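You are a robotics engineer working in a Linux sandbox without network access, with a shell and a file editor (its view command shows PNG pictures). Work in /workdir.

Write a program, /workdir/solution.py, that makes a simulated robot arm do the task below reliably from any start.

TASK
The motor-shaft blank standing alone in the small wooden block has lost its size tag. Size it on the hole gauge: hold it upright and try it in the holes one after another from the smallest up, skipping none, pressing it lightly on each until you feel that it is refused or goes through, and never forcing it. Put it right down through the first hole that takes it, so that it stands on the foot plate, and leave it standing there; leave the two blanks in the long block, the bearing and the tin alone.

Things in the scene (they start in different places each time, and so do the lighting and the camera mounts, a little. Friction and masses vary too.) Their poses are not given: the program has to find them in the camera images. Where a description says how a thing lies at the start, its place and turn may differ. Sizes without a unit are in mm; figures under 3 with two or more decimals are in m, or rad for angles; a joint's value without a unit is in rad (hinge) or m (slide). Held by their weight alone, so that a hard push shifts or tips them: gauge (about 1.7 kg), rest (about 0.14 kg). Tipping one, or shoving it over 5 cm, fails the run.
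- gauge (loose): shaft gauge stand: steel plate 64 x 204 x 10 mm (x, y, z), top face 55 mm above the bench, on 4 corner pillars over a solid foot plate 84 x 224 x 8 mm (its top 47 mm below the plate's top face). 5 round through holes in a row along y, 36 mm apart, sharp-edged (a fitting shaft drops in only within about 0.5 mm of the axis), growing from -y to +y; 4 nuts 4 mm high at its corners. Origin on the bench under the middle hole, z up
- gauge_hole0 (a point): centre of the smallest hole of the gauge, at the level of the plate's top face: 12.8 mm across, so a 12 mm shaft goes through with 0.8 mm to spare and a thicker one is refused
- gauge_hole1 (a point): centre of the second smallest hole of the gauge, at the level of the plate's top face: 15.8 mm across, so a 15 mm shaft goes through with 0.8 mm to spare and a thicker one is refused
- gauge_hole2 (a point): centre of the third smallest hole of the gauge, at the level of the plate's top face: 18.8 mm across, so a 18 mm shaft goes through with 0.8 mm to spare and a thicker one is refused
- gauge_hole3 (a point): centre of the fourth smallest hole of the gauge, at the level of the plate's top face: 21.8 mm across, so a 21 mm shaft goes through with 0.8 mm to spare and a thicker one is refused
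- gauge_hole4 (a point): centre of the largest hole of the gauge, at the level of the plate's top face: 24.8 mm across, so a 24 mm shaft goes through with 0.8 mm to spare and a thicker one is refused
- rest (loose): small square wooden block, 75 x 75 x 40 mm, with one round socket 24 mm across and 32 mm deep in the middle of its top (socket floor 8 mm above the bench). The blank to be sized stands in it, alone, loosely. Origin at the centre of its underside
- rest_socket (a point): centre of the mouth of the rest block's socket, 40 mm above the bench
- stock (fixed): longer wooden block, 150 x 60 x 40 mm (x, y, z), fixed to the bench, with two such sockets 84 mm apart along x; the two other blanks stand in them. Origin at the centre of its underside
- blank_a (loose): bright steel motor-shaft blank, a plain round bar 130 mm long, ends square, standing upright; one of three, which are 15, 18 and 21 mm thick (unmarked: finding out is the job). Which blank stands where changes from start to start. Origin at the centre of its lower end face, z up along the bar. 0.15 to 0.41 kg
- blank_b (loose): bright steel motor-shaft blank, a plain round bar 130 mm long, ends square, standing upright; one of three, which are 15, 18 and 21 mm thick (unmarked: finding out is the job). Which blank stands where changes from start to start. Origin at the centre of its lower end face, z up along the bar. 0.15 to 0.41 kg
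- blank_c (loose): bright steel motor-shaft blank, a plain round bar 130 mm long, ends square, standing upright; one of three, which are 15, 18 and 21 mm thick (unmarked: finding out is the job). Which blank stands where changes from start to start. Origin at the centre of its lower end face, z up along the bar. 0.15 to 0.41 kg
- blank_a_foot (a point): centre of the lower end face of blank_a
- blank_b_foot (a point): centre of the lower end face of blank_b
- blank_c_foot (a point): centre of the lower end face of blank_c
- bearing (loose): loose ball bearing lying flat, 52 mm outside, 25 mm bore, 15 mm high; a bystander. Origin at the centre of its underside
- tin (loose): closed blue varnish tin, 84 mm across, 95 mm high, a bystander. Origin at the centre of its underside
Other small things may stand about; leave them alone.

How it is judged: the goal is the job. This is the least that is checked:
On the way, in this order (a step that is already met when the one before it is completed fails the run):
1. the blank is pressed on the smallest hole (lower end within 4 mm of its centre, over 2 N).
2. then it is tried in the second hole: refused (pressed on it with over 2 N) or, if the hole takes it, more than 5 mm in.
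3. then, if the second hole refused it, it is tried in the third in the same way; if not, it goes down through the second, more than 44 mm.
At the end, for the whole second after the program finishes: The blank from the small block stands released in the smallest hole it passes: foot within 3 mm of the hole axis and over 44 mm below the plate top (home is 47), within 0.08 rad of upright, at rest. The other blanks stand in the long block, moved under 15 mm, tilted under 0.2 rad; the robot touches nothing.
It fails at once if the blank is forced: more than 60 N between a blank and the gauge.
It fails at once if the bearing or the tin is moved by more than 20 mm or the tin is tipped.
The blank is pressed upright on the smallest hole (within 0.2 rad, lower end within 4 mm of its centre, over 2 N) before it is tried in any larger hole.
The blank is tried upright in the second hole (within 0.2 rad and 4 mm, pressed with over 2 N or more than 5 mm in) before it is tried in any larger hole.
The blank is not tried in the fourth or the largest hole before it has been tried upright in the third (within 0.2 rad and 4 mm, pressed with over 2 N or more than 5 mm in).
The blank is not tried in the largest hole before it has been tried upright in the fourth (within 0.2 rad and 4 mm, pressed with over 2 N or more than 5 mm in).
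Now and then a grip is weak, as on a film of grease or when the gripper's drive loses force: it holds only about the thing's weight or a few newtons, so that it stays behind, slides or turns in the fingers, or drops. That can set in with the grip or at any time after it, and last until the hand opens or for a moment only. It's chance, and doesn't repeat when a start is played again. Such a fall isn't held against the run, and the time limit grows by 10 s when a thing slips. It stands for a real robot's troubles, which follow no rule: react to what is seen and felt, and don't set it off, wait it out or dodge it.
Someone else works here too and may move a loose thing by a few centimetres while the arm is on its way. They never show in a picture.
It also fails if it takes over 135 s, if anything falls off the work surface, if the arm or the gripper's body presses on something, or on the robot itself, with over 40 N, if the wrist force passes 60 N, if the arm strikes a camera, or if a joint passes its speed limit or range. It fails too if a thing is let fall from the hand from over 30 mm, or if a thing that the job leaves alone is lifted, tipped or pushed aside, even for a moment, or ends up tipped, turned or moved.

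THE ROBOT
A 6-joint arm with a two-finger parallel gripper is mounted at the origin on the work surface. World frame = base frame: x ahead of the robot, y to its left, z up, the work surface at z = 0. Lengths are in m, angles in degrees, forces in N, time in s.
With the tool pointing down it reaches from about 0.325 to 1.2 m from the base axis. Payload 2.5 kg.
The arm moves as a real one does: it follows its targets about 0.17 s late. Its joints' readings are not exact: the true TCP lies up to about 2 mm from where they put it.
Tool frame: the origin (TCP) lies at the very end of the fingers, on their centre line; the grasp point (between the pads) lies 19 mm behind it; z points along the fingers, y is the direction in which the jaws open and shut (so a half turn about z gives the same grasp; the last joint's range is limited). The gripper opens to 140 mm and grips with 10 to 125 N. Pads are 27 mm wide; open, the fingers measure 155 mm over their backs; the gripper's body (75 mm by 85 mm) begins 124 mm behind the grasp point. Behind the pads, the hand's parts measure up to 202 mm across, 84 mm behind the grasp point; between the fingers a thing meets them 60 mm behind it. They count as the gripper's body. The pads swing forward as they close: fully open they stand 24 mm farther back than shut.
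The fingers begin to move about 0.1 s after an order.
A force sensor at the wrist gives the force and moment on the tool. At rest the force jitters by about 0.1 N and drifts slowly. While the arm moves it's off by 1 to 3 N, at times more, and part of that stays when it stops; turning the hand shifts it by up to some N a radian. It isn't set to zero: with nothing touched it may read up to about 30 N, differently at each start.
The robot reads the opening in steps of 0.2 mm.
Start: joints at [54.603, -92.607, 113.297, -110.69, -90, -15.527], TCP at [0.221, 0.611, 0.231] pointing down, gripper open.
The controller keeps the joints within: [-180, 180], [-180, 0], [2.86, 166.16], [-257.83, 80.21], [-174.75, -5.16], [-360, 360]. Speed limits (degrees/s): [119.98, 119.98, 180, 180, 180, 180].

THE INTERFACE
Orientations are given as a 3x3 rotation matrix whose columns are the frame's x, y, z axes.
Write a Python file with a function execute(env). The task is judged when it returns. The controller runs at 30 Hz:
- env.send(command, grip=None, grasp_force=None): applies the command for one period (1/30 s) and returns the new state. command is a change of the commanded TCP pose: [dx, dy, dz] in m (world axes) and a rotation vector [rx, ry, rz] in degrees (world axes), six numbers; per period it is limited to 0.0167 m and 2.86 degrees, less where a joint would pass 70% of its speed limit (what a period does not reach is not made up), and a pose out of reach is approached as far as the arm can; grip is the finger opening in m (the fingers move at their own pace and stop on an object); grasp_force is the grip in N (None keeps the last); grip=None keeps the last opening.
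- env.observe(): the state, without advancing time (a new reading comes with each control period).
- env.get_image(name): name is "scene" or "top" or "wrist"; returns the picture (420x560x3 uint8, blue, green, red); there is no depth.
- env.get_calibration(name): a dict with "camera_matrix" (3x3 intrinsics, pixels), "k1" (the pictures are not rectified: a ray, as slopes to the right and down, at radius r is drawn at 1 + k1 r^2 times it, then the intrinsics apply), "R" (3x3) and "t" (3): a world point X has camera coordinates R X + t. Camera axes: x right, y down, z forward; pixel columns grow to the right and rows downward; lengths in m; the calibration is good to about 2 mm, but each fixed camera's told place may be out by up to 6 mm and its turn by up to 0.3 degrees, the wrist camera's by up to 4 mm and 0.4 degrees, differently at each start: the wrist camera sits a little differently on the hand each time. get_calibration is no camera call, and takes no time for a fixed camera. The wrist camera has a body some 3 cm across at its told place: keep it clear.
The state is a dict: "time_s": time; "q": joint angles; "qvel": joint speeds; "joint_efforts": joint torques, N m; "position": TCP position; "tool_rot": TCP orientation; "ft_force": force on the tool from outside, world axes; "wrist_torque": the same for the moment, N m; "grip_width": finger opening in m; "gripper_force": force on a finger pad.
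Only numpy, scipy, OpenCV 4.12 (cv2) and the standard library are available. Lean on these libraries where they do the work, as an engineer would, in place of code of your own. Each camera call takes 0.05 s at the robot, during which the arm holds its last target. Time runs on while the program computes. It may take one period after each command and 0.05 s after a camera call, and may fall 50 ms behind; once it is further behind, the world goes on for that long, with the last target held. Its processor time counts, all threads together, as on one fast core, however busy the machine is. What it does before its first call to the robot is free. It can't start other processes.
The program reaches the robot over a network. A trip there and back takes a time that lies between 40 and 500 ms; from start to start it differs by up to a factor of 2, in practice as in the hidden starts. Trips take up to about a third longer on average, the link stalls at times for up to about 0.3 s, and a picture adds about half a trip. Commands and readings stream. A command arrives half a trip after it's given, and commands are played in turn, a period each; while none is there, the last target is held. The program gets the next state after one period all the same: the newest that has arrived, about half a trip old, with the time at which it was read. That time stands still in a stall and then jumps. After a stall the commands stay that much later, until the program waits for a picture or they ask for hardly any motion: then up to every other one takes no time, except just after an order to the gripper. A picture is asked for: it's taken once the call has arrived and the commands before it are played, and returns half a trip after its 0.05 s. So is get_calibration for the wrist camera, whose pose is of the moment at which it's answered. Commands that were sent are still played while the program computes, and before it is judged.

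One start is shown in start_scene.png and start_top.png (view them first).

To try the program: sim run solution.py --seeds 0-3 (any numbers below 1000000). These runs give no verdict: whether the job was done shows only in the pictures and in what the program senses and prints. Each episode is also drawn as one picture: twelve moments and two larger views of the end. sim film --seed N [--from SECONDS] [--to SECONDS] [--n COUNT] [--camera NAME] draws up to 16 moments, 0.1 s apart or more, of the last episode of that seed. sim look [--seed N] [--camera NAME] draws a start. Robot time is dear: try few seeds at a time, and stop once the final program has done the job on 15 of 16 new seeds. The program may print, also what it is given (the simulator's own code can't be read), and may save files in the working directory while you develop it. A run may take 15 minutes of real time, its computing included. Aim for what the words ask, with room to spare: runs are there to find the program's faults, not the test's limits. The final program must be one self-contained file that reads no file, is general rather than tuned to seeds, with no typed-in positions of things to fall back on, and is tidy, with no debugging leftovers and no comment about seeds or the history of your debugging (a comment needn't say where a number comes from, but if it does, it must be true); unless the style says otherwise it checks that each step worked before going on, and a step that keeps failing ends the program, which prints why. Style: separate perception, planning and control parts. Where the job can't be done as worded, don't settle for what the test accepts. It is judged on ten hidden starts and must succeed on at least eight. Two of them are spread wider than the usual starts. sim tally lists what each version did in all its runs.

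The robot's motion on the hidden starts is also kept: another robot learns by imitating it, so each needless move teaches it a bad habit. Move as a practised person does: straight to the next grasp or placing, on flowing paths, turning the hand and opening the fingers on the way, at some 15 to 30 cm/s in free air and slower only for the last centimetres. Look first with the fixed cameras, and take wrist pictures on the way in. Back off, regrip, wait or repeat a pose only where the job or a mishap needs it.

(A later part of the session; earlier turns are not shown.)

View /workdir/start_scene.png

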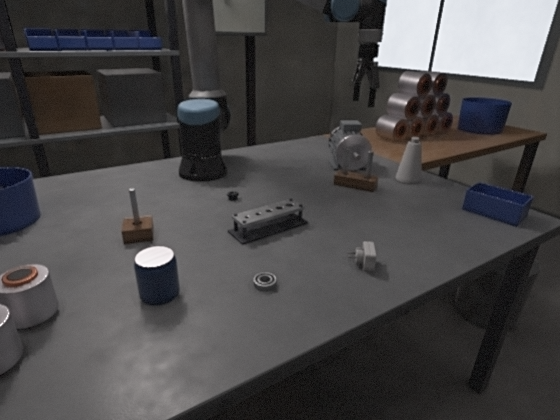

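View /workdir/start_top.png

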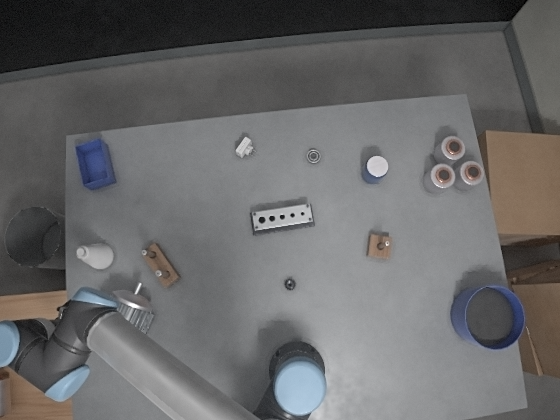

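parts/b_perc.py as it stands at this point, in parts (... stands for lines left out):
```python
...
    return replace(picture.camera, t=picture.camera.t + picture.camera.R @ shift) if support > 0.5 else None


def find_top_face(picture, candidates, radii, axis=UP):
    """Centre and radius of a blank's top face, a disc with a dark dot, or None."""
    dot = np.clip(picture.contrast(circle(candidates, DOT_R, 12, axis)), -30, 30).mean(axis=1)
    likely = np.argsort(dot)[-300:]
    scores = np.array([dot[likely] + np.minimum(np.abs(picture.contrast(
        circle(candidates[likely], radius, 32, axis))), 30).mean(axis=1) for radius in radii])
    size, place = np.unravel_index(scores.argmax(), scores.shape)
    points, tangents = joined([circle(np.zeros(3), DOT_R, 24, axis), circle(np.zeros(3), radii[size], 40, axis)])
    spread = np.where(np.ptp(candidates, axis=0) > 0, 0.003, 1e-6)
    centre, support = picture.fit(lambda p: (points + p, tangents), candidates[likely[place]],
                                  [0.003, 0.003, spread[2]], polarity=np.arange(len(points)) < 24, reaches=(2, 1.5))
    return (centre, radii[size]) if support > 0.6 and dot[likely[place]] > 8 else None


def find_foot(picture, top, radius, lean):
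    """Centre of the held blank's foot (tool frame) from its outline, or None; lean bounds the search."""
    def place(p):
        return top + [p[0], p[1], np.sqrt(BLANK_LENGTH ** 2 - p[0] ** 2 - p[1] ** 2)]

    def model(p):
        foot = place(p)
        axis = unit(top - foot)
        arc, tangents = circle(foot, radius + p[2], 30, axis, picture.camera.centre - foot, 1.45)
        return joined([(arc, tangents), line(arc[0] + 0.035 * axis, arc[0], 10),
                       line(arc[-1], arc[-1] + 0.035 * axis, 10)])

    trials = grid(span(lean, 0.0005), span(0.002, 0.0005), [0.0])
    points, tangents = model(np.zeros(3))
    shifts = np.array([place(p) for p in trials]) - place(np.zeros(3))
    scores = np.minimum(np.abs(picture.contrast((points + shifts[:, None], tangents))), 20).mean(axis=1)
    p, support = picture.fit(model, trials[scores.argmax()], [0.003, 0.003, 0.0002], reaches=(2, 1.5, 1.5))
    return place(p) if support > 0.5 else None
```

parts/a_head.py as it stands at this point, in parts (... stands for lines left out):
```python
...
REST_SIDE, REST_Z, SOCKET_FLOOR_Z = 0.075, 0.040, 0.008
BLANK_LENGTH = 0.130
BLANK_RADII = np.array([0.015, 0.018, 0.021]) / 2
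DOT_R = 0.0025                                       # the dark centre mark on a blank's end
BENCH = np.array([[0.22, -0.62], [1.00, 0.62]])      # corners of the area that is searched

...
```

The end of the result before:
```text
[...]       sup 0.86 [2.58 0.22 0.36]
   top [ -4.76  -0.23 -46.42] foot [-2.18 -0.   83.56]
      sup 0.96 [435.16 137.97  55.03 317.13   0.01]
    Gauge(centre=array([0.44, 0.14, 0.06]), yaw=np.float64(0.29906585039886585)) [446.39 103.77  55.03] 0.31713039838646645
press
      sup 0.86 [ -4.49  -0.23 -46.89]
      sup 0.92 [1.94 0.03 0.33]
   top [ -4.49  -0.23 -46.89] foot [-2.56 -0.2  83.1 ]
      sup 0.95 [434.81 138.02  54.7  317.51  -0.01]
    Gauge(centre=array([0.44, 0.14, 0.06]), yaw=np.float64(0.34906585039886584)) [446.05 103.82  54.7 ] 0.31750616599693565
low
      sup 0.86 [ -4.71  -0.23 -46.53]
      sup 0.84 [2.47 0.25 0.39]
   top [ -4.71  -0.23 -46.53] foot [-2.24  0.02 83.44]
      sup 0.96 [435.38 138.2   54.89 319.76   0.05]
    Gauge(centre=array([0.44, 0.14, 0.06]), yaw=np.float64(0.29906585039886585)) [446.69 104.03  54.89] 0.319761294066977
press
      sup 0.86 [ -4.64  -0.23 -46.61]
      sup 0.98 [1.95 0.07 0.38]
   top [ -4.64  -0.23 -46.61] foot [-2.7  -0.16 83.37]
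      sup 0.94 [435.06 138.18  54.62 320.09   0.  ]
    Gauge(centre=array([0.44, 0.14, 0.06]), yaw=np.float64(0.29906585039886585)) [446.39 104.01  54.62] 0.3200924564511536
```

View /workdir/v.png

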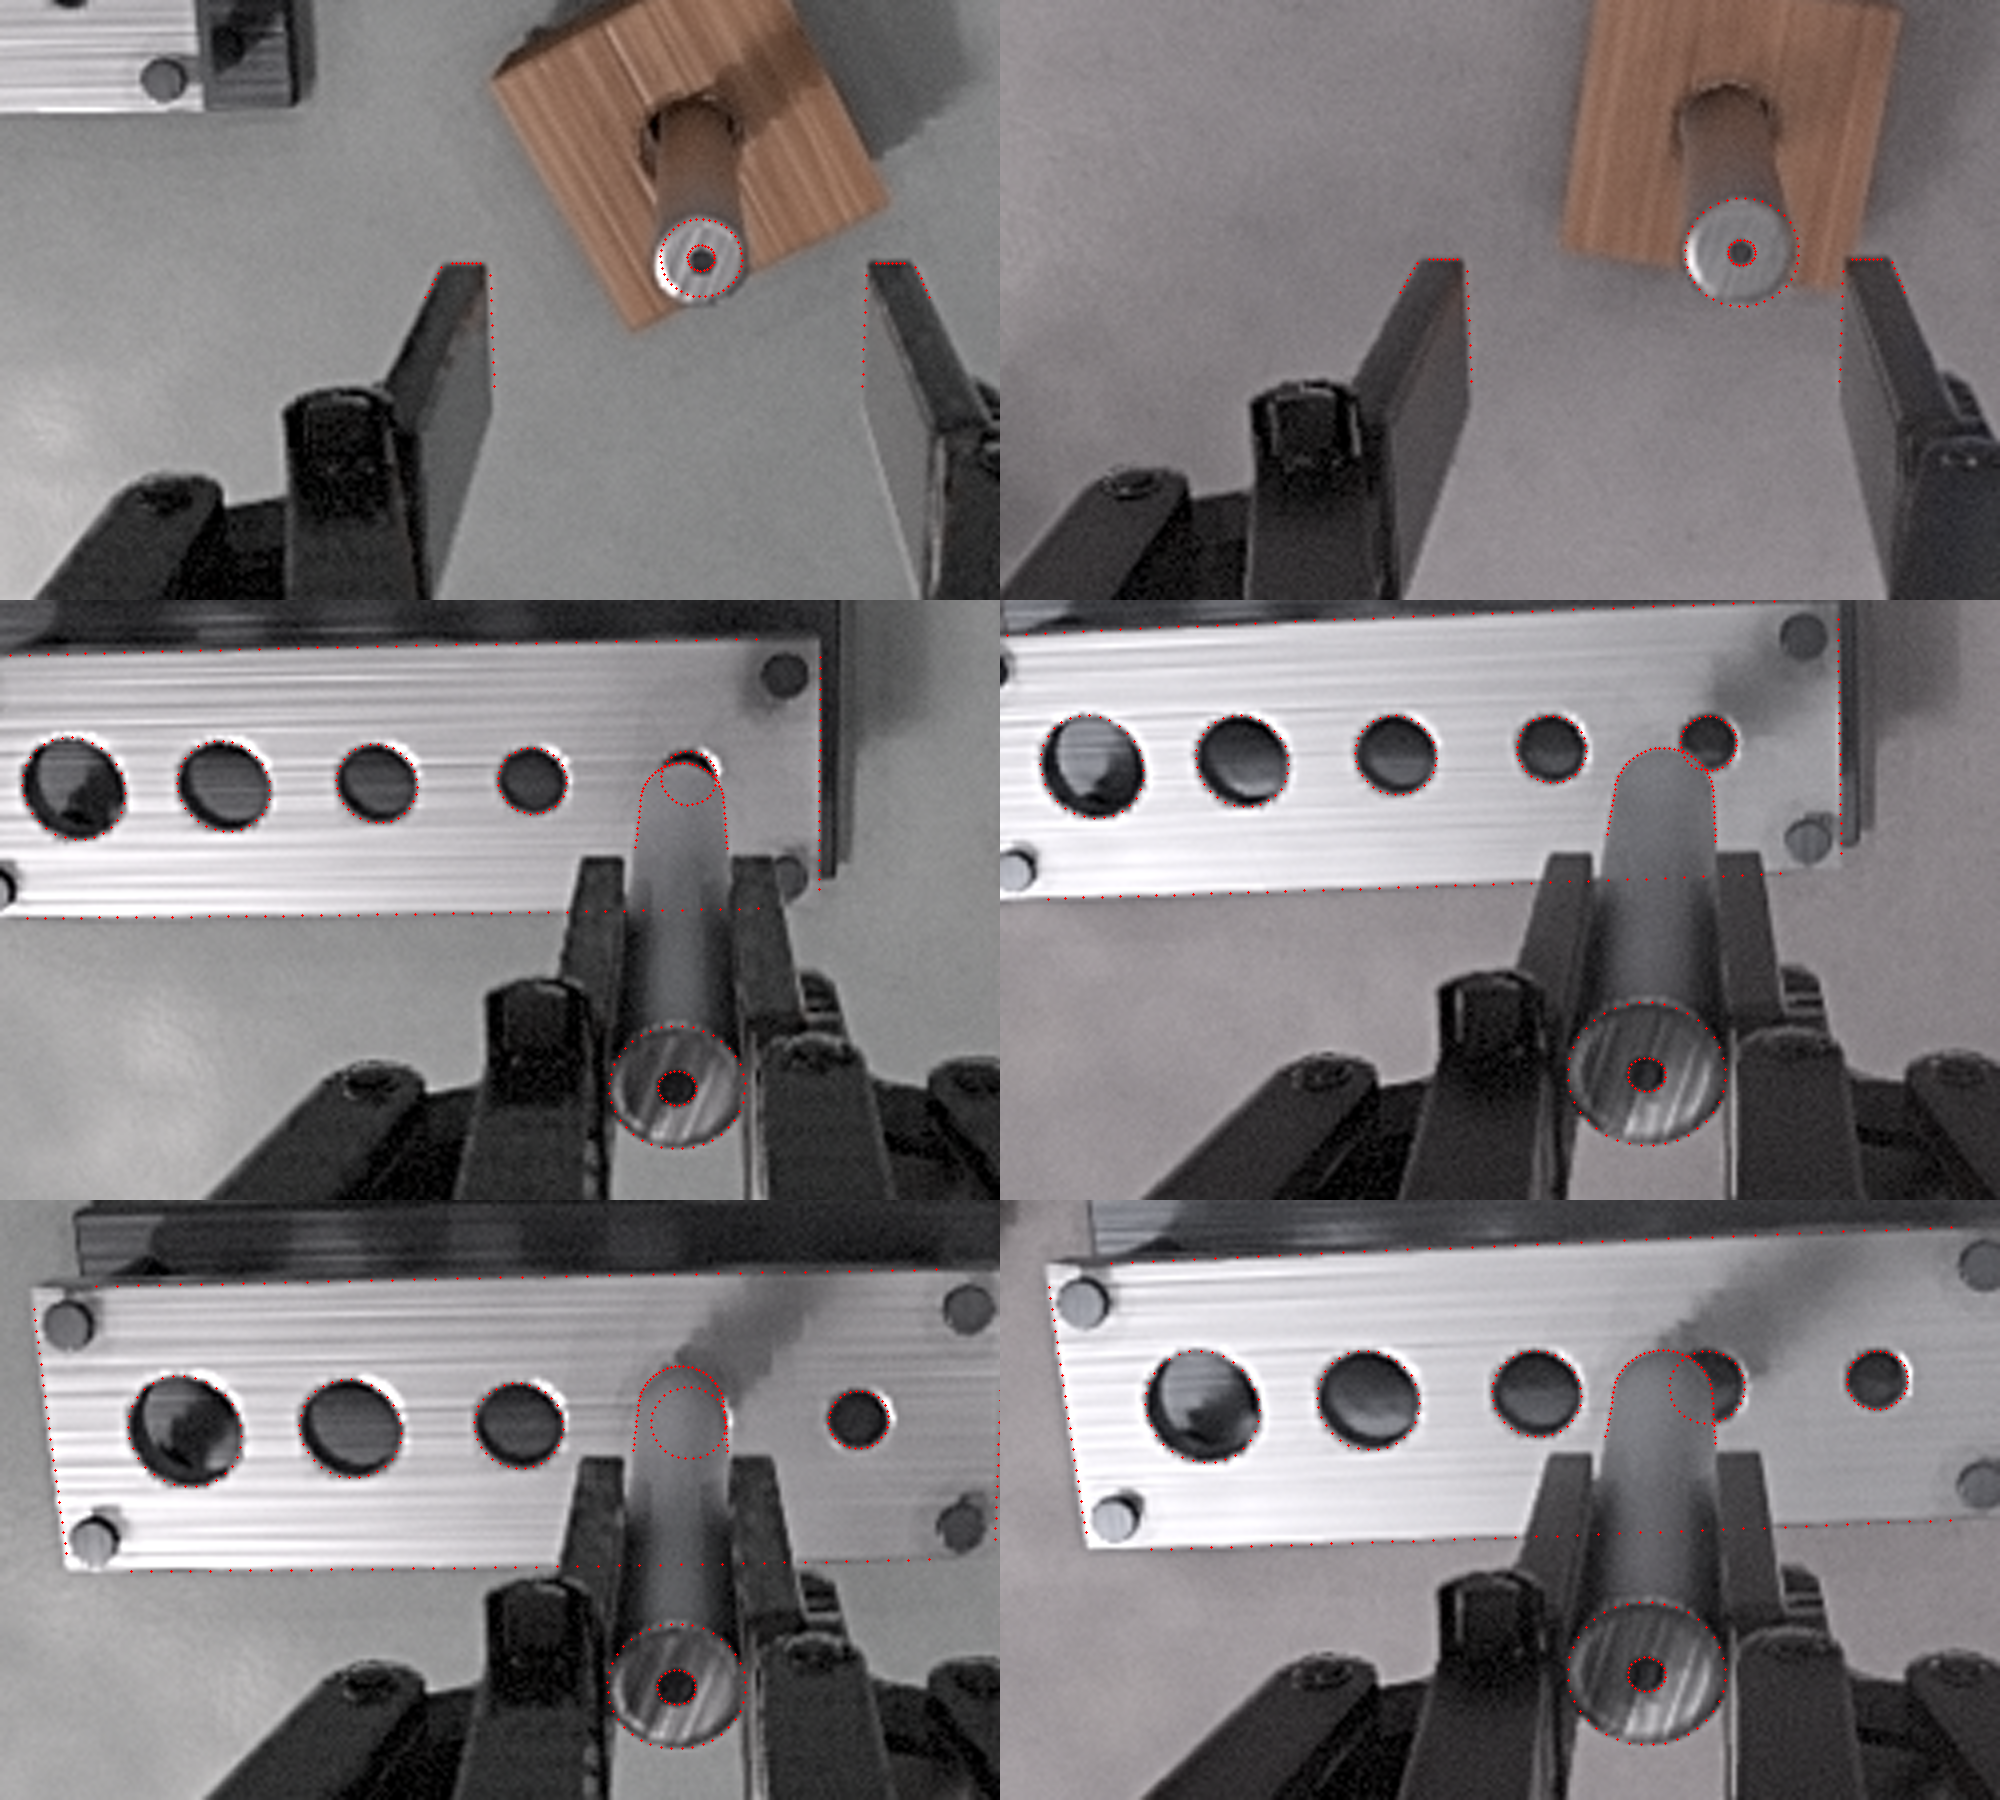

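```bash
cd /workdir; python3 - <<'E'
s=open('parts/b_perc.py').read()
i=s.index('def find_top_face')
s=s[:i]+'''def find_top_face(picture, candidates, radii, axis=UP):
    """Centre of a blank's top face, a disc with a dark dot, among the candidate points, or None."""
    dot = np.clip(picture.contrast(circle(candidates, DOT_R, 12, axis)), -30, 30).mean(axis=1)
    likely = np.argsort(dot)[-300:]
    rim = np.max([np.minimum(np.abs(picture.contrast(circle(candidates[likely], radius - 0.0003, 32, axis))), 30)
                  .mean(axis=1) for radius in radii], axis=0)
    best = (dot[likely] + rim).argmax()
    start = candidates[likely[best]]
    p, support = picture.fit(lambda p: circle(at_height(p, start[2]), p[2], 24, axis), [*start[:2], DOT_R],
                             [0.002, 0.002, 0.0003], polarity=1, reaches=(2, 1.5))
    return at_height(p, start[2]) if support > 0.7 and dot[likely[best]] > 8 and rim[best] > 8 else None


def find_foot(picture, top, radius, lean):
    """Centre of the held blank's foot (tool frame) from its outline, or None; lean bounds the search."""
    def place(p):
        return top + [p[0], p[1], np.sqrt(BLANK_LENGTH ** 2 - p[0] ** 2 - p[1] ** 2)]

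    def model(p):
        foot = place(p)
        axis = unit(top - foot)
        arc, tangents = circle(foot, radius + p[2], 30, axis, picture.camera.centre - foot, 1.45)
        return joined([(arc, tangents), line(arc[0] + 0.035 * axis, arc[0], 10),
                       line(arc[-1], arc[-1] + 0.035 * axis, 10)])

    trials = grid(span(lean, 0.0005), span(0.0015, 0.0005), [0.0])
    points, tangents = model(np.zeros(3))
    shifts = np.array([place(p) for p in trials]) - place(np.zeros(3))
    scores = np.minimum(np.abs(picture.contrast((points + shifts[:, None], tangents))), 20).mean(axis=1)
    p, support = picture.fit(model, trials[scores.argmax()], [0.003, 0.003, 0.0002], reaches=(2, 1.5, 1.5))
    return place(p) if support > 0.5 else None


@dataclass
class Held:
    """The blank between the fingers: its two ends in the tool frame."""
    top: np.ndarray
    foot: np.ndarray
    radius: float

    @property
    def lean(self):
        """Its angle to the fingers, about the direction in which the jaws shut."""
        return np.arctan2(self.foot[0] - self.top[0], self.foot[2] - self.top[2])

    def x_at(self, z):
        return self.top[0] + (z - self.top[2]) * np.tan(self.lean)


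def sits_as_before(picture, held):
    """Whether the held blank's top face is still where it was."""
    top = find_top_face(picture, held.top + grid(span(0.002, 0.0005), span(0.001, 0.0005), [0.0]), [held.radius], -UP)
    return top is not None and np.linalg.norm(top - held.top) < 0.0004


def find_slipped_blank(picture, held):
    """The held blank after it has slid along its axis or turned about the middle of the grip, or None."""
    camera = picture.camera
    top = find_top_face(picture, grid(span(0.024, 0.0005), held.top[1] + span(0.0005, 0.0005),
                                      np.arange(-0.078, 0.0, 0.002)), [held.radius], -UP)
    if top is None:
        return None
    foot = find_foot(picture, top, held.radius, 0.04)
    if foot is None:
        return None

    def with_top_at(z):
        upper = camera.along_sight(top, z)
        lower = camera.along_sight(foot, z + BLANK_LENGTH)
        return Held(upper, camera.along_sight(foot, z + BLANK_LENGTH * unit(lower - upper)[2]), held.radius)

    return min((with_top_at(z) for z in np.arange(-0.079, 0.0, 0.0002)),
               key=lambda trial: abs(trial.x_at(trial.top[2] / 2) - held.x_at(trial.top[2] / 2)))


'''
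open('parts/b_perc.py','w').write(s)
s=open('parts/a_head.py').read().replace("DOT_R = 0.0025 ","DOT_R = 0.0023 ")
open('parts/a_head.py','w').write(s)
E
cat > parts/c_plan.py <<'E'
# ------------------------------------------------------------------------------------------------
# Planning
# ------------------------------------------------------------------------------------------------

FAST, BRISK, NEAR, INSERT, SLOW, CREEP = 0.28, 0.18, 0.10, 0.04, 0.004, 0.001     # speeds
TURN_SPEED = 1.0
INNER_REACH = 0.39          # paths keep this far from the base axis
GRIP_DEPTH = 0.058          # length of the blank that is between the fingers
CARRY_Z = 0.120             # height of the carried foot: above everything loose, with room for a slip
HOVER = 0.028               # height of the foot above the plate for the look at the gauge
HOP = 0.008                 # the same on the way from hole to hole
PRESS = 0.00055             # how far past contact the arm is sent: it gives about 12 N/mm


@dataclass
class Leg:
    """A straight piece of a path: the TCP pose at its end and the speed along it."""
    position: np.ndarray
    rot: np.ndarray
    speed: float


def pointing_down(yaw):
    return turn(yaw * UP) @ np.diag([1.0, -1.0, -1.0])


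def hand_yaw(gauge):
    """Jaws along the row of holes, camera on the far side: it then sees the whole row beside the blank."""
    outward = np.arctan2(gauge.centre[1], gauge.centre[0])
    return outward + (gauge.yaw - outward + np.pi / 2) % np.pi - np.pi / 2


def smooth_path(position, rot, legs, blend):
    """TCP poses, one per period, along the legs; starts, corners and stops are spread over blend seconds."""
    knots, times = [np.r_[position, 0, 0, 0]], [0.0]
    for leg in legs:
        knot = np.r_[leg.position, Rotation.from_matrix(leg.rot @ rot.T).as_rotvec()]
        change = knot - knots[-1]
        times.append(times[-1] + max(np.linalg.norm(change[:3]) / leg.speed,
                                     np.linalg.norm(change[3:]) / TURN_SPEED, 1e-6))
        knots.append(knot)
    window = np.hanning(round(blend * RATE) + 2)[1:-1]
    clock = np.arange(2 - len(window), np.ceil(times[-1] * RATE) + len(window)) / RATE
    path = np.stack([np.convolve(np.interp(clock, times, values), window / window.sum(), "valid")
                     for values in np.transpose(knots)], axis=1)
    return [(row[:3], turn(row[3:]) @ rot) for row in path]


def traverse(start, start_rot, end, end_rot, height):
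    """Legs that rise straight to a height, cross over while turning the hand, and slope down to the end."""
    height = max(height, start[2], end[2])
    first, last = at_height(start, height), at_height(end, height)
    distance = np.linalg.norm(last - first)
    last += (first - last) * min(0.6 * (height - end[2]) / max(distance, 1e-6), 0.5)
    legs = [Leg(first, start_rot, BRISK)]
    turning = Rotation.from_matrix(end_rot @ start_rot.T).as_rotvec()
    for share in np.linspace(0, 1, 9)[1:]:
        point = first + share * (last - first)
        point[:2] *= max(1.0, INNER_REACH / np.linalg.norm(point[:2])) if share < 1 else 1.0
        legs.append(Leg(point, turn(share * turning) @ start_rot, FAST))
    return legs + [Leg(end, end_rot, BRISK)]


def spiral(centre, rot):
    """Legs that slide outwards around a point, in turns closer than the clearance of a hole."""
    pitch, radius = 0.0005, 0.0016
    angles = np.arange(0, 2 * np.pi * radius / pitch, 0.3)
    return [Leg(centre + pitch * a / (2 * np.pi) * np.array([np.cos(a), np.sin(a), 0]), rot, SLOW) for a in angles]


E
cat > parts/d_ctrl.py <<'E'
# ------------------------------------------------------------------------------------------------
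# Control
# ------------------------------------------------------------------------------------------------

OPENING = 0.055
GRIP_FORCE = 25.0           # light, so that the blank gives way in the fingers before it can be forced
OVERLOAD = 25.0


class Arm:
    """Streams poses and grip orders to the robot, and takes pictures."""

    def __init__(self, env):
        self.env = env
        told = env.get_calibration("wrist")
        self.state = env.observe()
        self.camera = Camera.from_calibration(told).in_tool_frame(*self.pose)
        self.anchor()

    @property
    def pose(self):
        """The TCP pose as last read; position and rot are its target."""
        return np.array(self.state["position"]), np.array(self.state["tool_rot"])

    @property
    def force(self):
        return np.array(self.state["ft_force"]) - self.force_zero

    @property
    def opening(self):
        return self.state["grip_width"]

    def anchor(self):
        """At rest and touching nothing: take the readings as the target and as the zero of the force."""
        self.position, self.rot = self.pose
        self.force_zero = np.array(self.state["ft_force"])

    def step(self, position, rot, grip=None, grip_force=None):
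        turning = Rotation.from_matrix(rot @ self.rot.T).as_rotvec(degrees=True)
        self.state = self.env.send([*(position - self.position), *turning], grip=grip, grasp_force=grip_force)
        self.position, self.rot = position, rot

    def hold(self, seconds, grip=None, grip_force=None):
        self.step(self.position, self.rot, grip, grip_force)
        for _ in range(round(seconds * RATE) - 1):
            self.step(self.position, self.rot)

    def follow(self, legs, blend=0.5, grip=None, until=None):
        """Run along the legs. Returns the state in which until() came true, or None at their end."""
        for position, rot in smooth_path(self.position, self.rot, legs, blend):
            velocity = position - self.position
            self.step(position, rot, grip)
            grip = None
            if until is not None and until():
                trigger = self.state
                for share in np.linspace(1, 0, 2 + int(np.linalg.norm(velocity) / 0.001))[1:-1]:
                    self.step(self.position + share * velocity, self.rot)
                return trigger
            if np.linalg.norm(self.force) > OVERLOAD + 0 and velocity[2] <= 0:
                self.follow([Leg(self.pose[0] + 0.01 * UP, self.pose[1], BRISK)], 0.1)
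                raise Failure("the hand ran into something")
        return None

    def creep(self, distance, force):
        """Feel downwards. Returns the TCP height at which the force was met, or None."""
        trigger = self.follow([Leg(self.position - distance * UP, self.rot, CREEP)], 0.04,
                              until=lambda: self.force[2] > force)
        return None if trigger is None else trigger["position"][2]

    def look(self, settle=0.25):
        """A wrist picture, once the arm has caught up, with its camera in the tool and in the world frame."""
        self.hold(settle)
        image = self.env.get_image("wrist")
        self.state = self.env.observe()
        return self.pictures(image)

    def pictures(self, image):
        return Picture(image, self.camera), Picture(image, self.camera.in_world_frame(*self.pose))

    def look_from_top(self):
        picture = Picture(self.env.get_image("top"), Camera.from_calibration(self.env.get_calibration("top")))
        self.state = self.env.observe()
        return picture


E
cat > parts/e_job.py <<'E'
# ------------------------------------------------------------------------------------------------
# The job
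# ------------------------------------------------------------------------------------------------

TRIES = 4
TOUCH, REFUSAL = 1.5, 3.5   # upward forces on the blank
PAD_SQUEEZE = 0.001         # by which the opening reads less than the gripped thickness


class Slipped(Exception):
    """The blank has moved between the fingers."""


class Dropped(Exception):
    """The blank is no longer between the fingers."""


class Job:
    def __init__(self, env):
        self.arm = Arm(env)
        self.index = 0              # the hole that is to be tried next
        self.gauge = None
        self.socket = None
        self.down = None            # hand orientation for grasping
        self.held = None
        self.upright = None         # hand orientation in which the held blank is upright
        self.aim = None             # TCP position that puts its foot on the middle hole
        self.doubt = 0.0            # about the height of aim
        self.camera_aligned = False

    def run(self):
        self.survey()
        top = self.find_in_socket()
        for _ in range(TRIES):
            try:
                if top is None:
                    raise Failure("cannot find the blank")
                self.pick(top)
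                self.size()
                self.release()
                print(f"Done: the blank stands in the {2000 * HOLE_R[self.index]:.1f} mm hole.")
                return
            except Dropped as mishap:
                print(f"Lost the blank: {mishap}.")
                top = self.find_again()
        raise Failure("the blank keeps getting away")

    # Finding and picking

    def survey(self):
        for _ in range(TRIES):
            picture = self.arm.look_from_top()
            self.socket = find_rest(picture, BENCH)
            self.gauge = find_gauge(picture, BENCH, np.radians(np.arange(0, 360, 6)))
            if self.socket is not None and self.gauge is not None:
                self.down = pointing_down(hand_yaw(self.gauge))
                return
        raise Failure("the top camera does not show the small block and the gauge")

    def look_down_on(self, top):
        """Bring the open hand above a standing blank, with its top face just ahead of the fingertips."""
        arm = self.arm
        viewpoint = top + 0.045 * UP - 0.012 * self.down[:, 0]
        arm.follow(traverse(arm.position, arm.rot, viewpoint, self.down, viewpoint[2]), grip=OPENING)
        in_hand, in_world = arm.look(settle=0.15)
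        arm.anchor()
        if not self.camera_aligned:
            aligned = align_camera_to_fingers(in_hand, arm.opening)
            if aligned is not None:
                arm.camera, self.camera_aligned = aligned, True
                _, in_world = arm.pictures(in_hand.image)
        return in_world

    def find_in_socket(self):
        """The top of the blank that stands in the small block, or None."""
        top_z = SOCKET_FLOOR_Z + BLANK_LENGTH
        for _ in range(2):
            picture = self.look_down_on(at_height(self.socket, top_z))
            socket = find_rest(picture, around(self.socket, 0.14))
            if socket is not None:
                self.socket = socket
            top = find_top_face(picture, at_height(self.socket, top_z)
                                + grid(span(0.036, 0.0006), span(0.036, 0.0006), [0.0]), BLANK_RADII)
            if top is not None:
                return top
        return None

    def find_again(self):
        return self.find_in_socket()

    def pick(self, top):
        """Grip the standing blank from above and bring it over the gauge."""
        arm = self.arm
        arm.follow([Leg(top + 0.015 * UP, self.down, BRISK), Leg(top - (GRIP_DEPTH - 0.01) * UP, self.down, BRISK),
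                    Leg(top - GRIP_DEPTH * UP, self.down, NEAR)], 0.4)
        self.grip()
        self.carry()

    def grip(self):
        """Close on the standing blank, and note how thick it is and where its top face lies."""
        arm = self.arm
        arm.hold(0.2, grip=0.0, grip_force=GRIP_FORCE)
        picture, _ = arm.look()
        radius = BLANK_RADII[np.abs(2 * BLANK_RADII - arm.opening - PAD_SQUEEZE).argmin()]
        top = find_top_face(picture, grid(span(0.012, 0.0005), span(0.003, 0.0005), [-GRIP_DEPTH]), [radius], -UP)
        if top is None or abs(2 * radius - arm.opening - PAD_SQUEEZE) > 0.002:
            raise Dropped("the fingers did not close on it")
        self.held = Held(top, top + [0, 0, BLANK_LENGTH], radius)
        self.upright, self.aim, self.doubt = self.down, None, 0.0012

    def is_empty(self):
        return self.arm.opening < 2 * self.held.radius - 0.005

    def carry(self):
        """Lift the blank clear and hover over the gauge, the foot seen against bare plate."""
        arm = self.arm
        reach = self.upright @ self.held.foot
        hover = at_height(self.gauge.hole(self.index), PLATE_Z + HOVER) + 0.015 * self.down[:, 0] - reach
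        is_far = np.linalg.norm((hover - arm.position)[:2]) > 0.08
        height = CARRY_Z - reach[2] if is_far else hover[2]
        if arm.follow(traverse(arm.position, arm.rot, hover, self.upright, height), until=self.is_empty):
            raise Dropped("it slid out of the fingers")

    # Sizing

    def size(self):
        """Try the holes in turn, and put the blank down through the first that takes it."""
        slips, pictures = 0, None
        while True:
            try:
                if self.aim is None:
                    self.line_up(pictures)
                if self.takes_it():
                    self.put_through()
                    return
                self.index += 1
            except Slipped as slip:
                slips += 1
                print("The blank slipped in the fingers.")
                if slips > 2 * TRIES:
                    raise Failure("the blank keeps slipping")
                self.after_slip(*slip.args, again=slips % 2 == 0)

    def check_grip(self, in_hand, in_world):
        if self.is_empty():
            raise Dropped("it slid out of the fingers")
        if not sits_as_before(in_hand, self.held):
            raise Slipped(in_hand, in_world)

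    def locate_gauge(self, picture):
        hidden = hand_mask(self.arm.camera, self.held.foot, self.held.radius)
        guess = self.gauge if self.aim is not None else None
        gauge = guess and measure_gauge(picture, guess, hidden)
        if gauge is None:
            guess = find_gauge(picture, around(self.gauge.centre, 0.18), self.gauge.yaw + span(0.5, 0.05))
            gauge = guess and measure_gauge(picture, guess, hidden)
        if gauge is not None:
            self.gauge = gauge
        return gauge is not None

    def update_aim(self, camera, contact_z):
        """Work out aim from the gauge and the foot as one picture shows them."""
        position, rot = self.arm.pose
        foot = camera.along_sight(position + rot @ self.held.foot, self.gauge.centre[2] + position[2] - contact_z)
        reach = self.upright @ rot.T @ (foot - position)
        self.aim = at_height(self.gauge.centre - reach, contact_z)

    def over(self, index):
        """TCP position that puts the foot on a hole."""
        return self.aim + self.gauge.hole(index) - self.gauge.centre

    def line_up(self, _):
        """Hovering over the gauge: measure the blank's foot and the holes, and turn the blank upright."""
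        arm = self.arm
        for _ in range(TRIES):
            in_hand, in_world = arm.look()
            arm.anchor()
            self.check_grip(in_hand, in_world)
            foot = find_foot(in_hand, self.held.top, self.held.radius, 0.004)
            if not self.locate_gauge(in_world) or foot is None:
                self.carry()
                continue
            self.held.foot = foot
            self.update_aim(in_world.camera, PLATE_Z - (self.upright @ foot)[2])
            return
        raise Failure("cannot make out the gauge and the blank's foot")

    def press_on(self, index):
        """Go over to a hole and press lightly; while the plate's height is in doubt, feel for it."""
        arm, target = self.arm, self.over(index)
        stop = target + (self.doubt or -PRESS) * UP
        legs = [Leg(target + max(HOP, self.doubt) * UP, self.upright, NEAR),
                Leg(target + (self.doubt + 0.001) * UP, self.upright, INSERT), Leg(stop, self.upright, 2 * SLOW)]
        if arm.position[2] < target[2] + HOP and np.linalg.norm((target - arm.position)[:2]) > 1e-4:
            legs.insert(0, Leg(at_height(arm.position, target[2] + HOP), arm.rot, INSERT))
        arm.follow(legs, 0.25)
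        if self.doubt:
            contact_z = arm.creep(2 * self.doubt + 0.002, TOUCH)
            if contact_z is not None:
                self.aim[2], self.doubt = contact_z, 0.0

    def takes_it(self):
        """Try the blank in the next hole. True if its foot has gone in, False if it is refused."""
        arm = self.arm
        looks_wide_enough = HOLE_R[self.index] > self.held.radius
        for _ in range(TRIES):
            self.press_on(self.index)
            in_hand, in_world = arm.look(settle=0.2)
            self.check_grip(in_hand, in_world)
            if self.locate_gauge(in_world):
                self.update_aim(in_world.camera, self.aim[2])
            force = arm.force[2]
            miss = np.linalg.norm((self.over(self.index) - arm.pose[0])[:2])
            print(f"Hole {self.index + 1}: {force:.1f} N, {1000 * miss:.1f} mm off its centre.")
            if miss > 0.002:
                continue
            if looks_wide_enough:
                if force < TOUCH or self.feel_for_hole():
                    return True
            elif force > REFUSAL:
                return False
            else:
                self.doubt = 0.001
        raise Failure(f"no clear answer from hole {self.index + 1}")

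    def feel_for_hole(self):
        """The blank has caught on the rim: slide it around until it drops in."""
        arm = self.arm
        dropped = arm.follow(spiral(arm.position, self.upright), 0.1, until=lambda: arm.force[2] < TOUCH)
        if dropped is None:
            return False
        arm.follow([Leg(at_height(dropped["position"], arm.position[2]), self.upright, 2 * SLOW)], 0.1)
        self.check_grip(*arm.look())
        return arm.force[2] < TOUCH

    def put_through(self):
        """Lower the blank through the hole until it stands on the foot plate."""
        arm = self.arm
        floor_z = self.aim[2] - GAUGE_DEPTH
        for _ in range(TRIES):
            floor = at_height(arm.position, floor_z)
            legs = [Leg(arm.position - 0.002 * UP, self.upright, 2 * SLOW),
                    Leg(floor + (self.doubt + 0.0015) * UP, self.upright, INSERT),
                    Leg(floor + (self.doubt or -PRESS / 2) * UP, self.upright, 2 * SLOW)]
            stuck = arm.follow(legs, 0.25, until=lambda: np.linalg.norm(arm.force) > 8)
            if stuck is None or stuck["position"][2] < floor_z + 0.002:
                if self.doubt:
                    arm.creep(2 * self.doubt, TOUCH)
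                return
            arm.follow([Leg(stuck["position"] + 0.001 * UP, self.upright, NEAR)], 0.1)
            self.check_grip(*arm.look())
        raise Failure("the blank jams in the hole")

    def release(self):
        """Let go, rise clear, and see that the blank stands at the bottom of its hole."""
        arm = self.arm
        top = at_height(arm.position + self.upright @ self.held.foot, PLATE_Z - GAUGE_DEPTH + BLANK_LENGTH)
        arm.hold(0.2)
        arm.hold(0.3, grip=OPENING)
        arm.follow([Leg(at_height(arm.position, top[2] + 0.04), arm.rot, BRISK)], 0.4)
        _, picture = arm.look(settle=0.15)
        arm.anchor()
        if find_top_face(picture, top + grid(span(0.005, 0.0005), span(0.005, 0.0005), [0.0]),
                         [self.held.radius]) is None:
            raise Dropped("it does not stand in the hole")

    def after_slip(self, in_hand, in_world, again):
        raise Failure("slip")


def execute(env):
    try:
        Job(env).run()
    except Failure as reason:
        print(f"Stopped: {reason}.")
E
cat > parts/z_dev.py <<'E'

import pickle as _pk, traceback as _tb
np.set_printoptions(precision=2,suppress=True,linewidth=200)
class _Rec:
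    def __init__(s,env): s.env=env; s.log=[]; s.pics=[]; s.cal={}; s.fits=[]; s.ev=[]
    def send(s,c,grip=None,grasp_force=None):
        st=s.env.send(c,grip=grip,grasp_force=grasp_force); s.log.append((np.array(c),grip,st)); return st
    def observe(s): return s.env.observe()
    def get_image(s,n):
        im=s.env.get_image(n); s.pics.append((n,im,s.env.observe(),len(s.log))); return im
    def get_calibration(s,n):
        s.cal[n]=(s.env.get_calibration(n),s.env.observe()); return s.cal[n][0]
_execute=execute
def execute(env):
    r=_Rec(env); global _R; _R=r
    ofit=Picture.fit
    def fit(self,model,*a,**k):
        p,sup=ofit(self,model,*a,**k)
        import sys
        r.fits.append((len(r.pics)-1,sys._getframe(1).f_code.co_name,p,sup,self.trace(model(p))[0])); return p,sup
    Picture.fit=fit
    try: _execute(r)
    except Exception: print(_tb.format_exc()); 
    finally:
        Picture.fit=ofit
        name='r_%06d'%(abs(r.cal['top'][0]['t'][0])*1e6); print(name)
        _pk.dump(dict(log=r.log,pics=r.pics,cal=r.cal,fits=r.fits,ev=r.ev),open('/workdir/data/%s.pkl'%name,'wb'))
E
cat > parts/y_probe.py <<'E'

_pt=Job.put_through
def _probe(self):
    arm=self.arm; c=arm.position-0.006*UP; R=self.upright
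    _R.ev.append(('aim',self.over(self.index),R,self.held.foot,self.held.top,self.held.radius,arm.position.copy()))
    arm.follow([Leg(c,R,.006)],.2); a=len(_R.log)
    arm.follow([Leg(c+R@d*.0012,R,.003) for d in np.array([[1,0,0],[-1,0,0],[0,0,0],[0,1,0],[0,-1,0],[0,0,0]])],.1); arm.hold(.6)
    _R.ev.append(('probe',a,len(_R.log),arm.force_zero)); _pt(self)
Job.put_through=_probe
E
cat > build.sh <<'E'
cat parts/[a-e]_*.py > solution.py
cat solution.py $1 parts/z_dev.py > dev.py
E
sh build.sh parts/y_probe.py; sim run dev.py --seeds 2-4
```

```text
seed 2: ran (31.99 s, 0.46 s of it while the program computed)
  peaks (forces smoothed over 0.04 s; joint_speed as a share of its limit): {'wrist_N': 5.44, 'joint_speed': 0.3}; upsets: ['gauge was moved 19 mm at 11.2 s']
  printed:
    Hole 1: 8.4 N, 0.7 mm off its centre.
    Hole 2: 6.5 N, 0.4 mm off its centre.
    Hole 3: 6.2 N, 0.4 mm off its centre.
    Hole 4: -0.0 N, 0.3 mm off its centre.
    Done: the blank stands in the 21.8 mm hole.
    r_011778
seed 3: ran (31.79 s, 0.54 s of it while the program computed)
  peaks (forces smoothed over 0.04 s; joint_speed as a share of its limit): {'wrist_N': 5.77, 'joint_speed': 0.36}; upsets: ['gauge was moved 25 mm at 4.1 s']
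  printed:
    Hole 1: 7.0 N, 0.8 mm off its centre.
    Hole 2: 6.8 N, 0.1 mm off its centre.
    Done: the blank stands in the 15.8 mm hole.
    r_008507
seed 4: ran (31.33 s, 0.57 s of it while the program computed)
  peaks (forces smoothed over 0.04 s; joint_speed as a share of its limit): {'wrist_N': 7.55, 'joint_speed': 0.36}
  printed:
    Hole 1: 7.9 N, 0.5 mm off its centre.
    Hole 2: 6.6 N, 0.1 mm off its centre.
    Hole 3: 5.8 N, 0.1 mm off its centre.
    Hole 4: 0.2 N, 0.2 mm off its centre.
    Done: the blank stands in the 21.8 mm hole.
    r_030217
seed 2 drawn, picture: /workdir/pics/film_6_2.png
seed 3 drawn, picture: /workdir/pics/film_6_3.png
seed 4 drawn, picture: /workdir/pics/film_6_4.png
3 run
```

View /workdir/pics/film_6_3.png

```bash
cd /workdir; cat > an.py <<'E'
import pickle,sys,cv2,numpy as np
np.set_printoptions(precision=2,suppress=True,linewidth=250)
verbose='-v' in sys.argv
for f in [a for a in sys.argv[1:] if a!='-v']:
    d=pickle.load(open('data/%s.pkl'%f,'rb')); print(f)
    if verbose:
      for k,(n,im,s,li) in enumerate(d['pics']):
        print(k,n,s['time_s'],s['position']*1000,s['ft_force'],'w',round(s['grip_width']*1000,2))
        for j,name,p,sup,px in d['fits']:
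            if j==k: print('      ',name,p*1000,round(sup,2))
    for e in d['ev']:
        if e[0]=='aim': aim,R=e[1],e[2]; print(' foot',e[3]*1000,'top',e[4]*1000,e[5],'cmd-aim',R.T@(e[6]-aim)*1000); cmd=e[6]
        if e[0]=='probe':
            L=d['log'][e[1]:e[2]]; P=np.array([R.T@(s['position']+s['tool_rot']@[0,0,.025]-aim) for _,_,s in L])*1000; F=np.array([R.T@(s['ft_force']-e[3]) for _,_,s in L])
            out=[]
            for ax in (0,1):
                c=[]
                for sg in (1,-1):
                    m=(-sg*F[:,ax]>0.6)&(abs(F[:,ax])>abs(F[:,1-ax]))
                    if m.sum()>2:
                        a,b=np.polyfit(F[m,ax],P[m,ax],1); c.append(np.median(P[m,ax]+0.03*F[m,ax]*1)); out.append((round(b,2),round(a,2),round(abs(F[m,ax]).max(),1)))
                    else: out.append(None)
            print(' walls',[tuple(map(float,o)) if o else None for o in out])
            if verbose and f==sys.argv[1]:
                for p,q in list(zip(P,F))[::2]: print(p,q)
E
python3 an.py r_008507 r_011778 r_030217 -v
```

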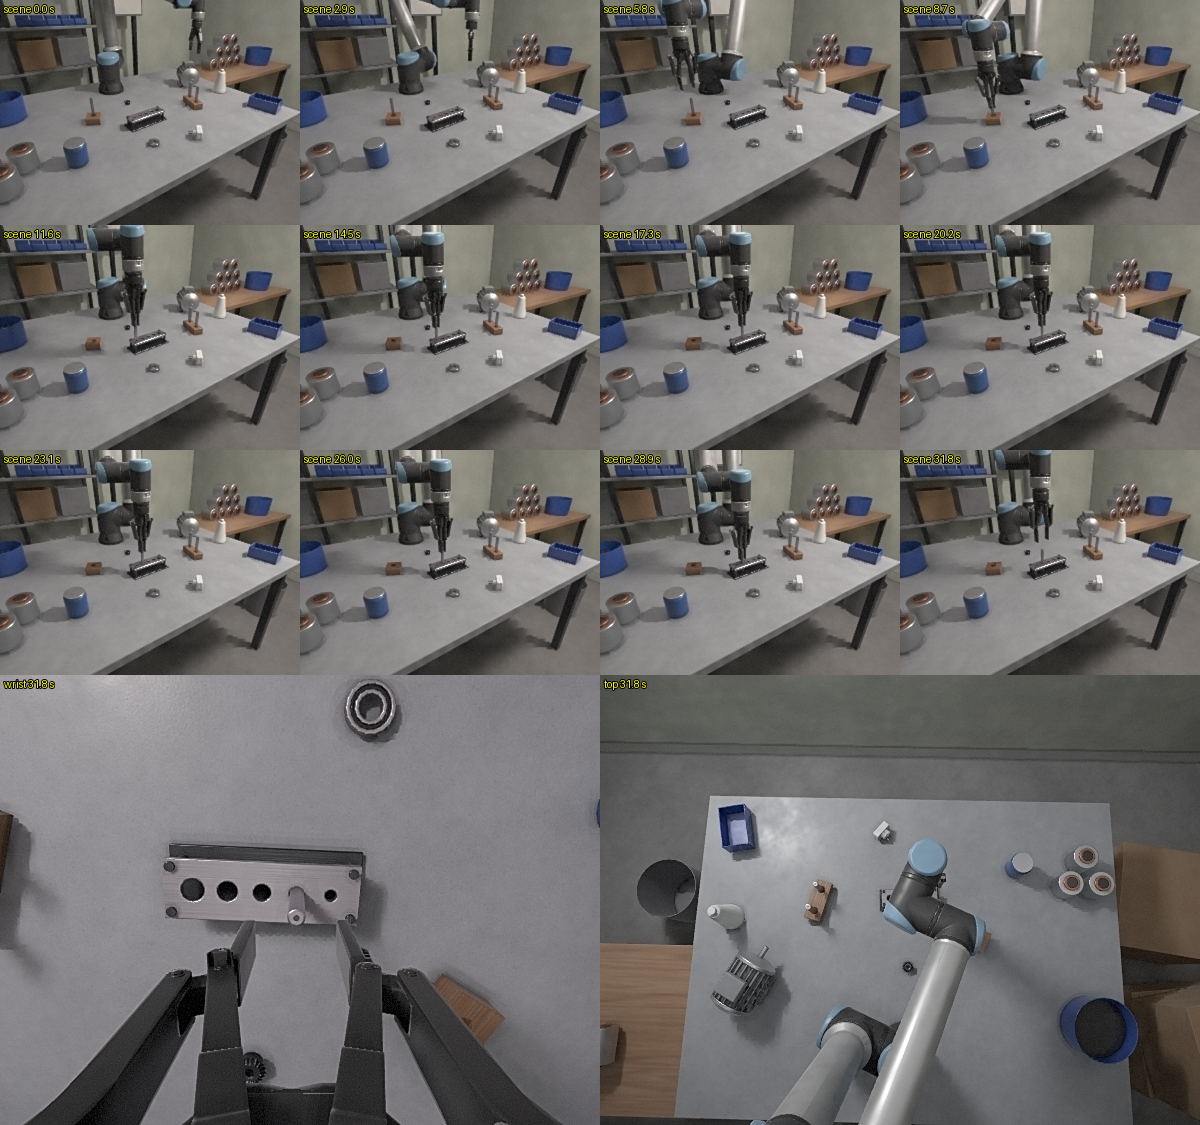

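```text
r_008507
0 top 0.75 [220.92 611.32 231.21] [ 3.55 -0.02  0.26] w 139.92
1 wrist 5.7417 [ 381.57 -266.47  183.19] [ 3.7  -0.37  0.26] w 54.96
       align_camera_to_fingers [ 0.38 -0.01 -0.  ] 0.75
       find_top_face [ 395.78 -263.28    2.47] 1.0
2 wrist 7.9833 [ 395.94 -263.59   80.01] [2.79 0.18 4.25] w 14.2
       find_top_face [-0.8   0.03  2.5 ] 0.96
3 wrist 10.9083 [ 580.13 -104.07  154.74] [ 3.71 -0.63 -1.41] w 14.2
       find_top_face [-0.88  0.11  2.49] 0.96
       find_foot [ 2.43 -0.32 -0.24] 0.84
       measure_gauge [541.84 -10.01  55.5   59.95  -0.17] 0.98
4 wrist 14.4 [544.75 -82.46 126.87] [2.15 0.37 5.59] w 14.2
       find_top_face [-0.78  0.07  2.43] 0.88
       measure_gauge [541.58  -9.98  55.73  57.68  -0.1 ] 0.94
5 wrist 16.3833 [542.2  -46.52 126.8 ] [2.15 0.04 5.36] w 14.2
       find_top_face [-0.79  0.09  2.52] 0.96
       measure_gauge [541.88  -9.98  55.52  58.52  -0.07] 0.88
6 wrist 21.475 [543.52 -46.8  126.36] [ 4.14 -0.06 -1.36] w 14.2
       find_top_face [-0.76  0.03  2.53] 0.96
7 wrist 30.3417 [543.62 -46.9  177.96] [ 3.7  -0.64  0.18] w 54.96
       find_top_face [542.6  -46.58   2.5 ] 1.0
 foot [ 1.63 -0.3  71.98] top [ -0.8    0.03 -58.  ] 0.0075 cmd-aim [1.15 0.6  0.55]
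 walls [None, (1.52, -0.33, 3.2), (0.58, -0.23, 3.1), (-0.14, -0.11, 1.2)]
[ 1.25  0.57 29.08] [ 0.95 -0.43 -0.26]
[ 1.26  0.57 29.47] [ 0.95 -0.64 -0.27]
[ 1.27  0.57 29.66] [ 0.74 -0.38 -0.26]
[ 1.27  0.58 30.06] [ 0.71 -0.66 -0.24]
[ 1.24  0.57 30.59] [ 0.98 -0.61 -0.28]
[ 1.25  0.56 30.95] [ 1.13 -0.55 -0.14]
[ 1.25  0.54 31.31] [ 1.08 -0.6  -0.03]
[ 1.26  0.54 31.42] [ 0.78 -0.44 -0.2 ]
[ 1.26  0.54 31.42] [ 0.78 -0.44 -0.2 ]
[ 1.3   0.53 31.48] [ 0.94 -0.58 -0.24]
[ 1.36  0.54 31.55] [ 0.6  -0.58 -0.15]
[ 1.71  0.58 31.6 ] [ 0.21 -0.26  0.06]
[ 1.93  0.56 31.65] [ 0.05 -0.09  0.09]
[ 2.13  0.57 31.6 ] [ 0.09 -0.22  0.12]
[ 2.1   0.57 31.65] [ 0.14 -0.13 -0.02]
[ 2.08  0.59 31.63] [-0.03 -0.08  0.03]
[ 1.97  0.62 31.6 ] [ 0.16 -0.25  0.08]
[ 1.7   0.59 31.64] [ 0.16 -0.42  0.06]
[ 1.47  0.58 31.62] [ 0.1  -0.49 -0.1 ]
[ 1.31  0.58 31.6 ] [ 0.67 -0.4   0.05]
[ 1.13  0.56 31.58] [ 1.41 -0.64  0.3 ]
[ 1.05  0.56 31.5 ] [ 1.9  -0.75  0.3 ]
[ 0.86  0.57 31.51] [ 2.57 -0.72  0.57]
[ 0.71  0.58 31.46] [ 3.16 -0.88  0.67]
[ 0.58  0.56 31.45] [ 2.6  -0.62  0.53]
[ 0.53  0.6  31.41] [ 2.73 -0.82  0.5 ]
[ 0.52  0.55 31.47] [ 2.46 -0.89  0.3 ]
[ 0.62  0.54 31.46] [ 2.28 -0.92 -0.  ]
[ 0.72  0.53 31.46] [ 1.83 -1.   -0.2 ]
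[ 0.82  0.54 31.53] [ 1.2  -0.87 -0.33]
[ 0.97  0.56 31.52] [ 0.73 -0.73 -0.17]
[ 1.09  0.63 31.54] [ 0.44 -0.72 -0.07]
[ 1.1   0.74 31.61] [ 0.53 -0.91 -0.04]
[ 1.15  0.89 31.61] [ 0.53 -1.25 -0.08]
[ 1.18  1.03 31.61] [ 0.52 -1.99 -0.14]
[ 1.16  1.12 31.65] [ 0.62 -2.47 -0.26]
[ 1.15  1.19 31.67] [ 0.64 -2.77 -0.26]
[ 1.17  1.26 31.67] [ 0.81 -3.08 -0.59]
[ 1.2   1.26 31.65] [ 0.84 -2.96 -0.39]
[ 1.23  1.16 31.63] [ 0.69 -2.4  -0.22]
[ 1.19  0.98 31.65] [ 0.9  -1.82  0.18]
[ 1.17  0.88 31.64] [ 0.69 -1.24  0.07]
[ 1.18  0.8  31.65] [ 0.49 -0.72 -0.03]
[ 1.19  0.68 31.61] [ 0.25 -0.53  0.02]
[ 1.19  0.53 31.59] [ 0.25 -0.24  0.02]
[ 1.16  0.34 31.6 ] [-0.08 -0.05  0.07]
[ 1.15  0.16 31.63] [-0.   -0.32 -0.15]
[ 1.17 -0.03 31.61] [ 0.37  0.13 -0.06]
[ 1.22 -0.2  31.55] [0.51 0.88 0.02]
[ 1.23 -0.28 31.55] [0.52 0.92 0.27]
[ 1.25 -0.25 31.53] [0.48 1.01 0.32]
[ 1.24 -0.2  31.52] [0.4  0.59 0.25]
[ 1.24 -0.04 31.55] [ 0.29  0.09 -0.01]
[ 1.18  0.08 31.6 ] [ 0.26 -0.22 -0.15]
[ 1.17  0.22 31.61] [ 0.27 -0.09  0.06]
[ 1.14  0.39 31.62] [ 0.17 -0.07  0.15]
[ 1.14  0.46 31.63] [ 0.02 -0.27  0.14]
[ 1.16  0.51 31.62] [ 0.14 -0.25  0.04]
[ 1.14  0.52 31.63] [ 0.01 -0.27  0.1 ]
r_011778
0 top 1.0167 [220.93 611.31 231.21] [ -0.16  -2.8  -10.83] w 139.92
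1 wrist 6.3333 [ 612.28 -242.07  183.08] [ -0.79  -3.12 -10.91] w 54.96
       align_camera_to_fingers [-1.57  0.82  0.  ] 1.0
       find_top_face [ 621.12 -249.07    2.25] 1.0
2 wrist 8.4583 [ 621.36 -249.22   80.23] [-1.69 -2.14 -6.48] w 20.15
       find_top_face [-1.3  -0.07  2.25] 1.0
3 wrist 11.8583 [504.97  48.45 154.65] [ -0.92  -3.17 -14.15] w 20.15
       find_top_face [-1.28 -0.09  2.25] 1.0
       find_foot [ 0.22 -0.03 -0.16] 0.78
       measure_gauge [ 522.3   111.23   53.66 5995.23   -0.13] 0.89
4 wrist 15.0833 [503.71  41.52 127.24] [-2.54 -2.67 -5.7 ] w 20.15
       find_top_face [-1.25 -0.08  2.25] 1.0
       measure_gauge [ 522.17  111.24   53.38 5992.3    -0.15] 0.89
5 wrist 17.125 [513.74  76.04 127.22] [-2.23 -3.16 -7.67] w 20.15
       find_top_face [-1.28 -0.13  2.24] 1.0
       measure_gauge [ 522.14  111.27   53.49 5994.18   -0.09] 0.84
6 wrist 19.325 [524.02 110.58 127.25] [-2.31 -2.97 -7.96] w 20.15
       find_top_face [-1.26 -0.07  2.26] 1.0
       measure_gauge [ 522.09  111.37   53.35 5995.32   -0.12] 0.83
7 wrist 21.4333 [533.84 145.19 126.77] [ -0.95  -2.94 -14.18] w 20.15
       find_top_face [-1.26 -0.11  2.25] 1.0
       measure_gauge [ 521.92  111.39   53.13 5999.13   -0.06] 0.84
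8 wrist 30.4833 [534.16 145.19 178.21] [ -1.06  -3.15 -10.75] w 54.96
       find_top_face [531.56 145.8    2.2 ] 1.0
 foot [-1.08 -0.1  72.  ] top [ -1.3   -0.07 -58.  ] 0.0105 cmd-aim [ 0.24 -0.04  0.55]
 walls [(0.89, -0.21, 1.2), (0.04, -0.29, 1.9), (0.41, -0.16, 2.5), (-0.41, -0.18, 2.2)]
r_030217
0 top 0.8 [220.93 611.31 231.22] [-8.8  -0.79 -2.61] w 139.92
1 wrist 6.1 [ 372.12 -278.71  183.13] [-8.52  0.89 -2.75] w 54.96
       align_camera_to_fingers [ 2.79 -0.1   0.  ] 0.81
       find_top_face [ 389.02 -285.49    2.43] 1.0
2 wrist 8.35 [ 389.19 -285.76   80.23] [-9.65  2.9   4.39] w 20.15
       find_top_face [-0.36  0.23  2.5 ] 1.0
3 wrist 11.6667 [495.09  22.03 154.58] [-8.51  0.88 -6.56] w 20.15
       find_top_face [-0.35  0.23  2.52] 1.0
       find_foot [-1.13 -0.55 -0.3 ] 1.0
       measure_gauge [ 505.49   98.49   51.04 5995.68   -0.18] 0.94
4 wrist 14.8167 [487.82  28.2  127.24] [-9.91  1.26  1.3 ] w 20.15
       find_top_face [-0.3   0.24  2.5 ] 1.0
       measure_gauge [ 505.32   98.5    50.91 5995.76   -0.14] 0.95
5 wrist 16.825 [497.96  62.7  127.26] [-9.75  0.84  0.05] w 20.15
       find_top_face [-0.31  0.23  2.5 ] 1.0
       measure_gauge [ 505.54   98.44   50.72 5995.57   -0.1 ] 0.88
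6 wrist 18.825 [508.39  97.14 127.21] [-9.68  0.61 -0.72] w 20.15
       find_top_face [-0.28  0.22  2.51] 1.0
       measure_gauge [ 505.62   98.45   49.96 5995.94    0.03] 0.87
7 wrist 20.9833 [518.53 131.64 126.84] [-8.51  0.72 -6.4 ] w 20.15
       find_top_face [-0.31  0.22  2.51] 1.0
       measure_gauge [ 505.84   98.45   49.97 5997.25    0.09] 0.94
8 wrist 29.8333 [518.91 131.62 178.23] [-8.49  0.6  -2.86] w 54.96
       find_top_face [517.58 132.21   2.42] 1.0
 foot [-1.48 -0.32 71.99] top [ -0.36   0.23 -58.  ] 0.0105 cmd-aim [-0.16  0.07  0.55]
 walls [(0.24, -0.26, 1.6), (-0.63, -0.24, 1.3), (0.42, -0.18, 2.4), (-0.42, -0.15, 1.9)]
```

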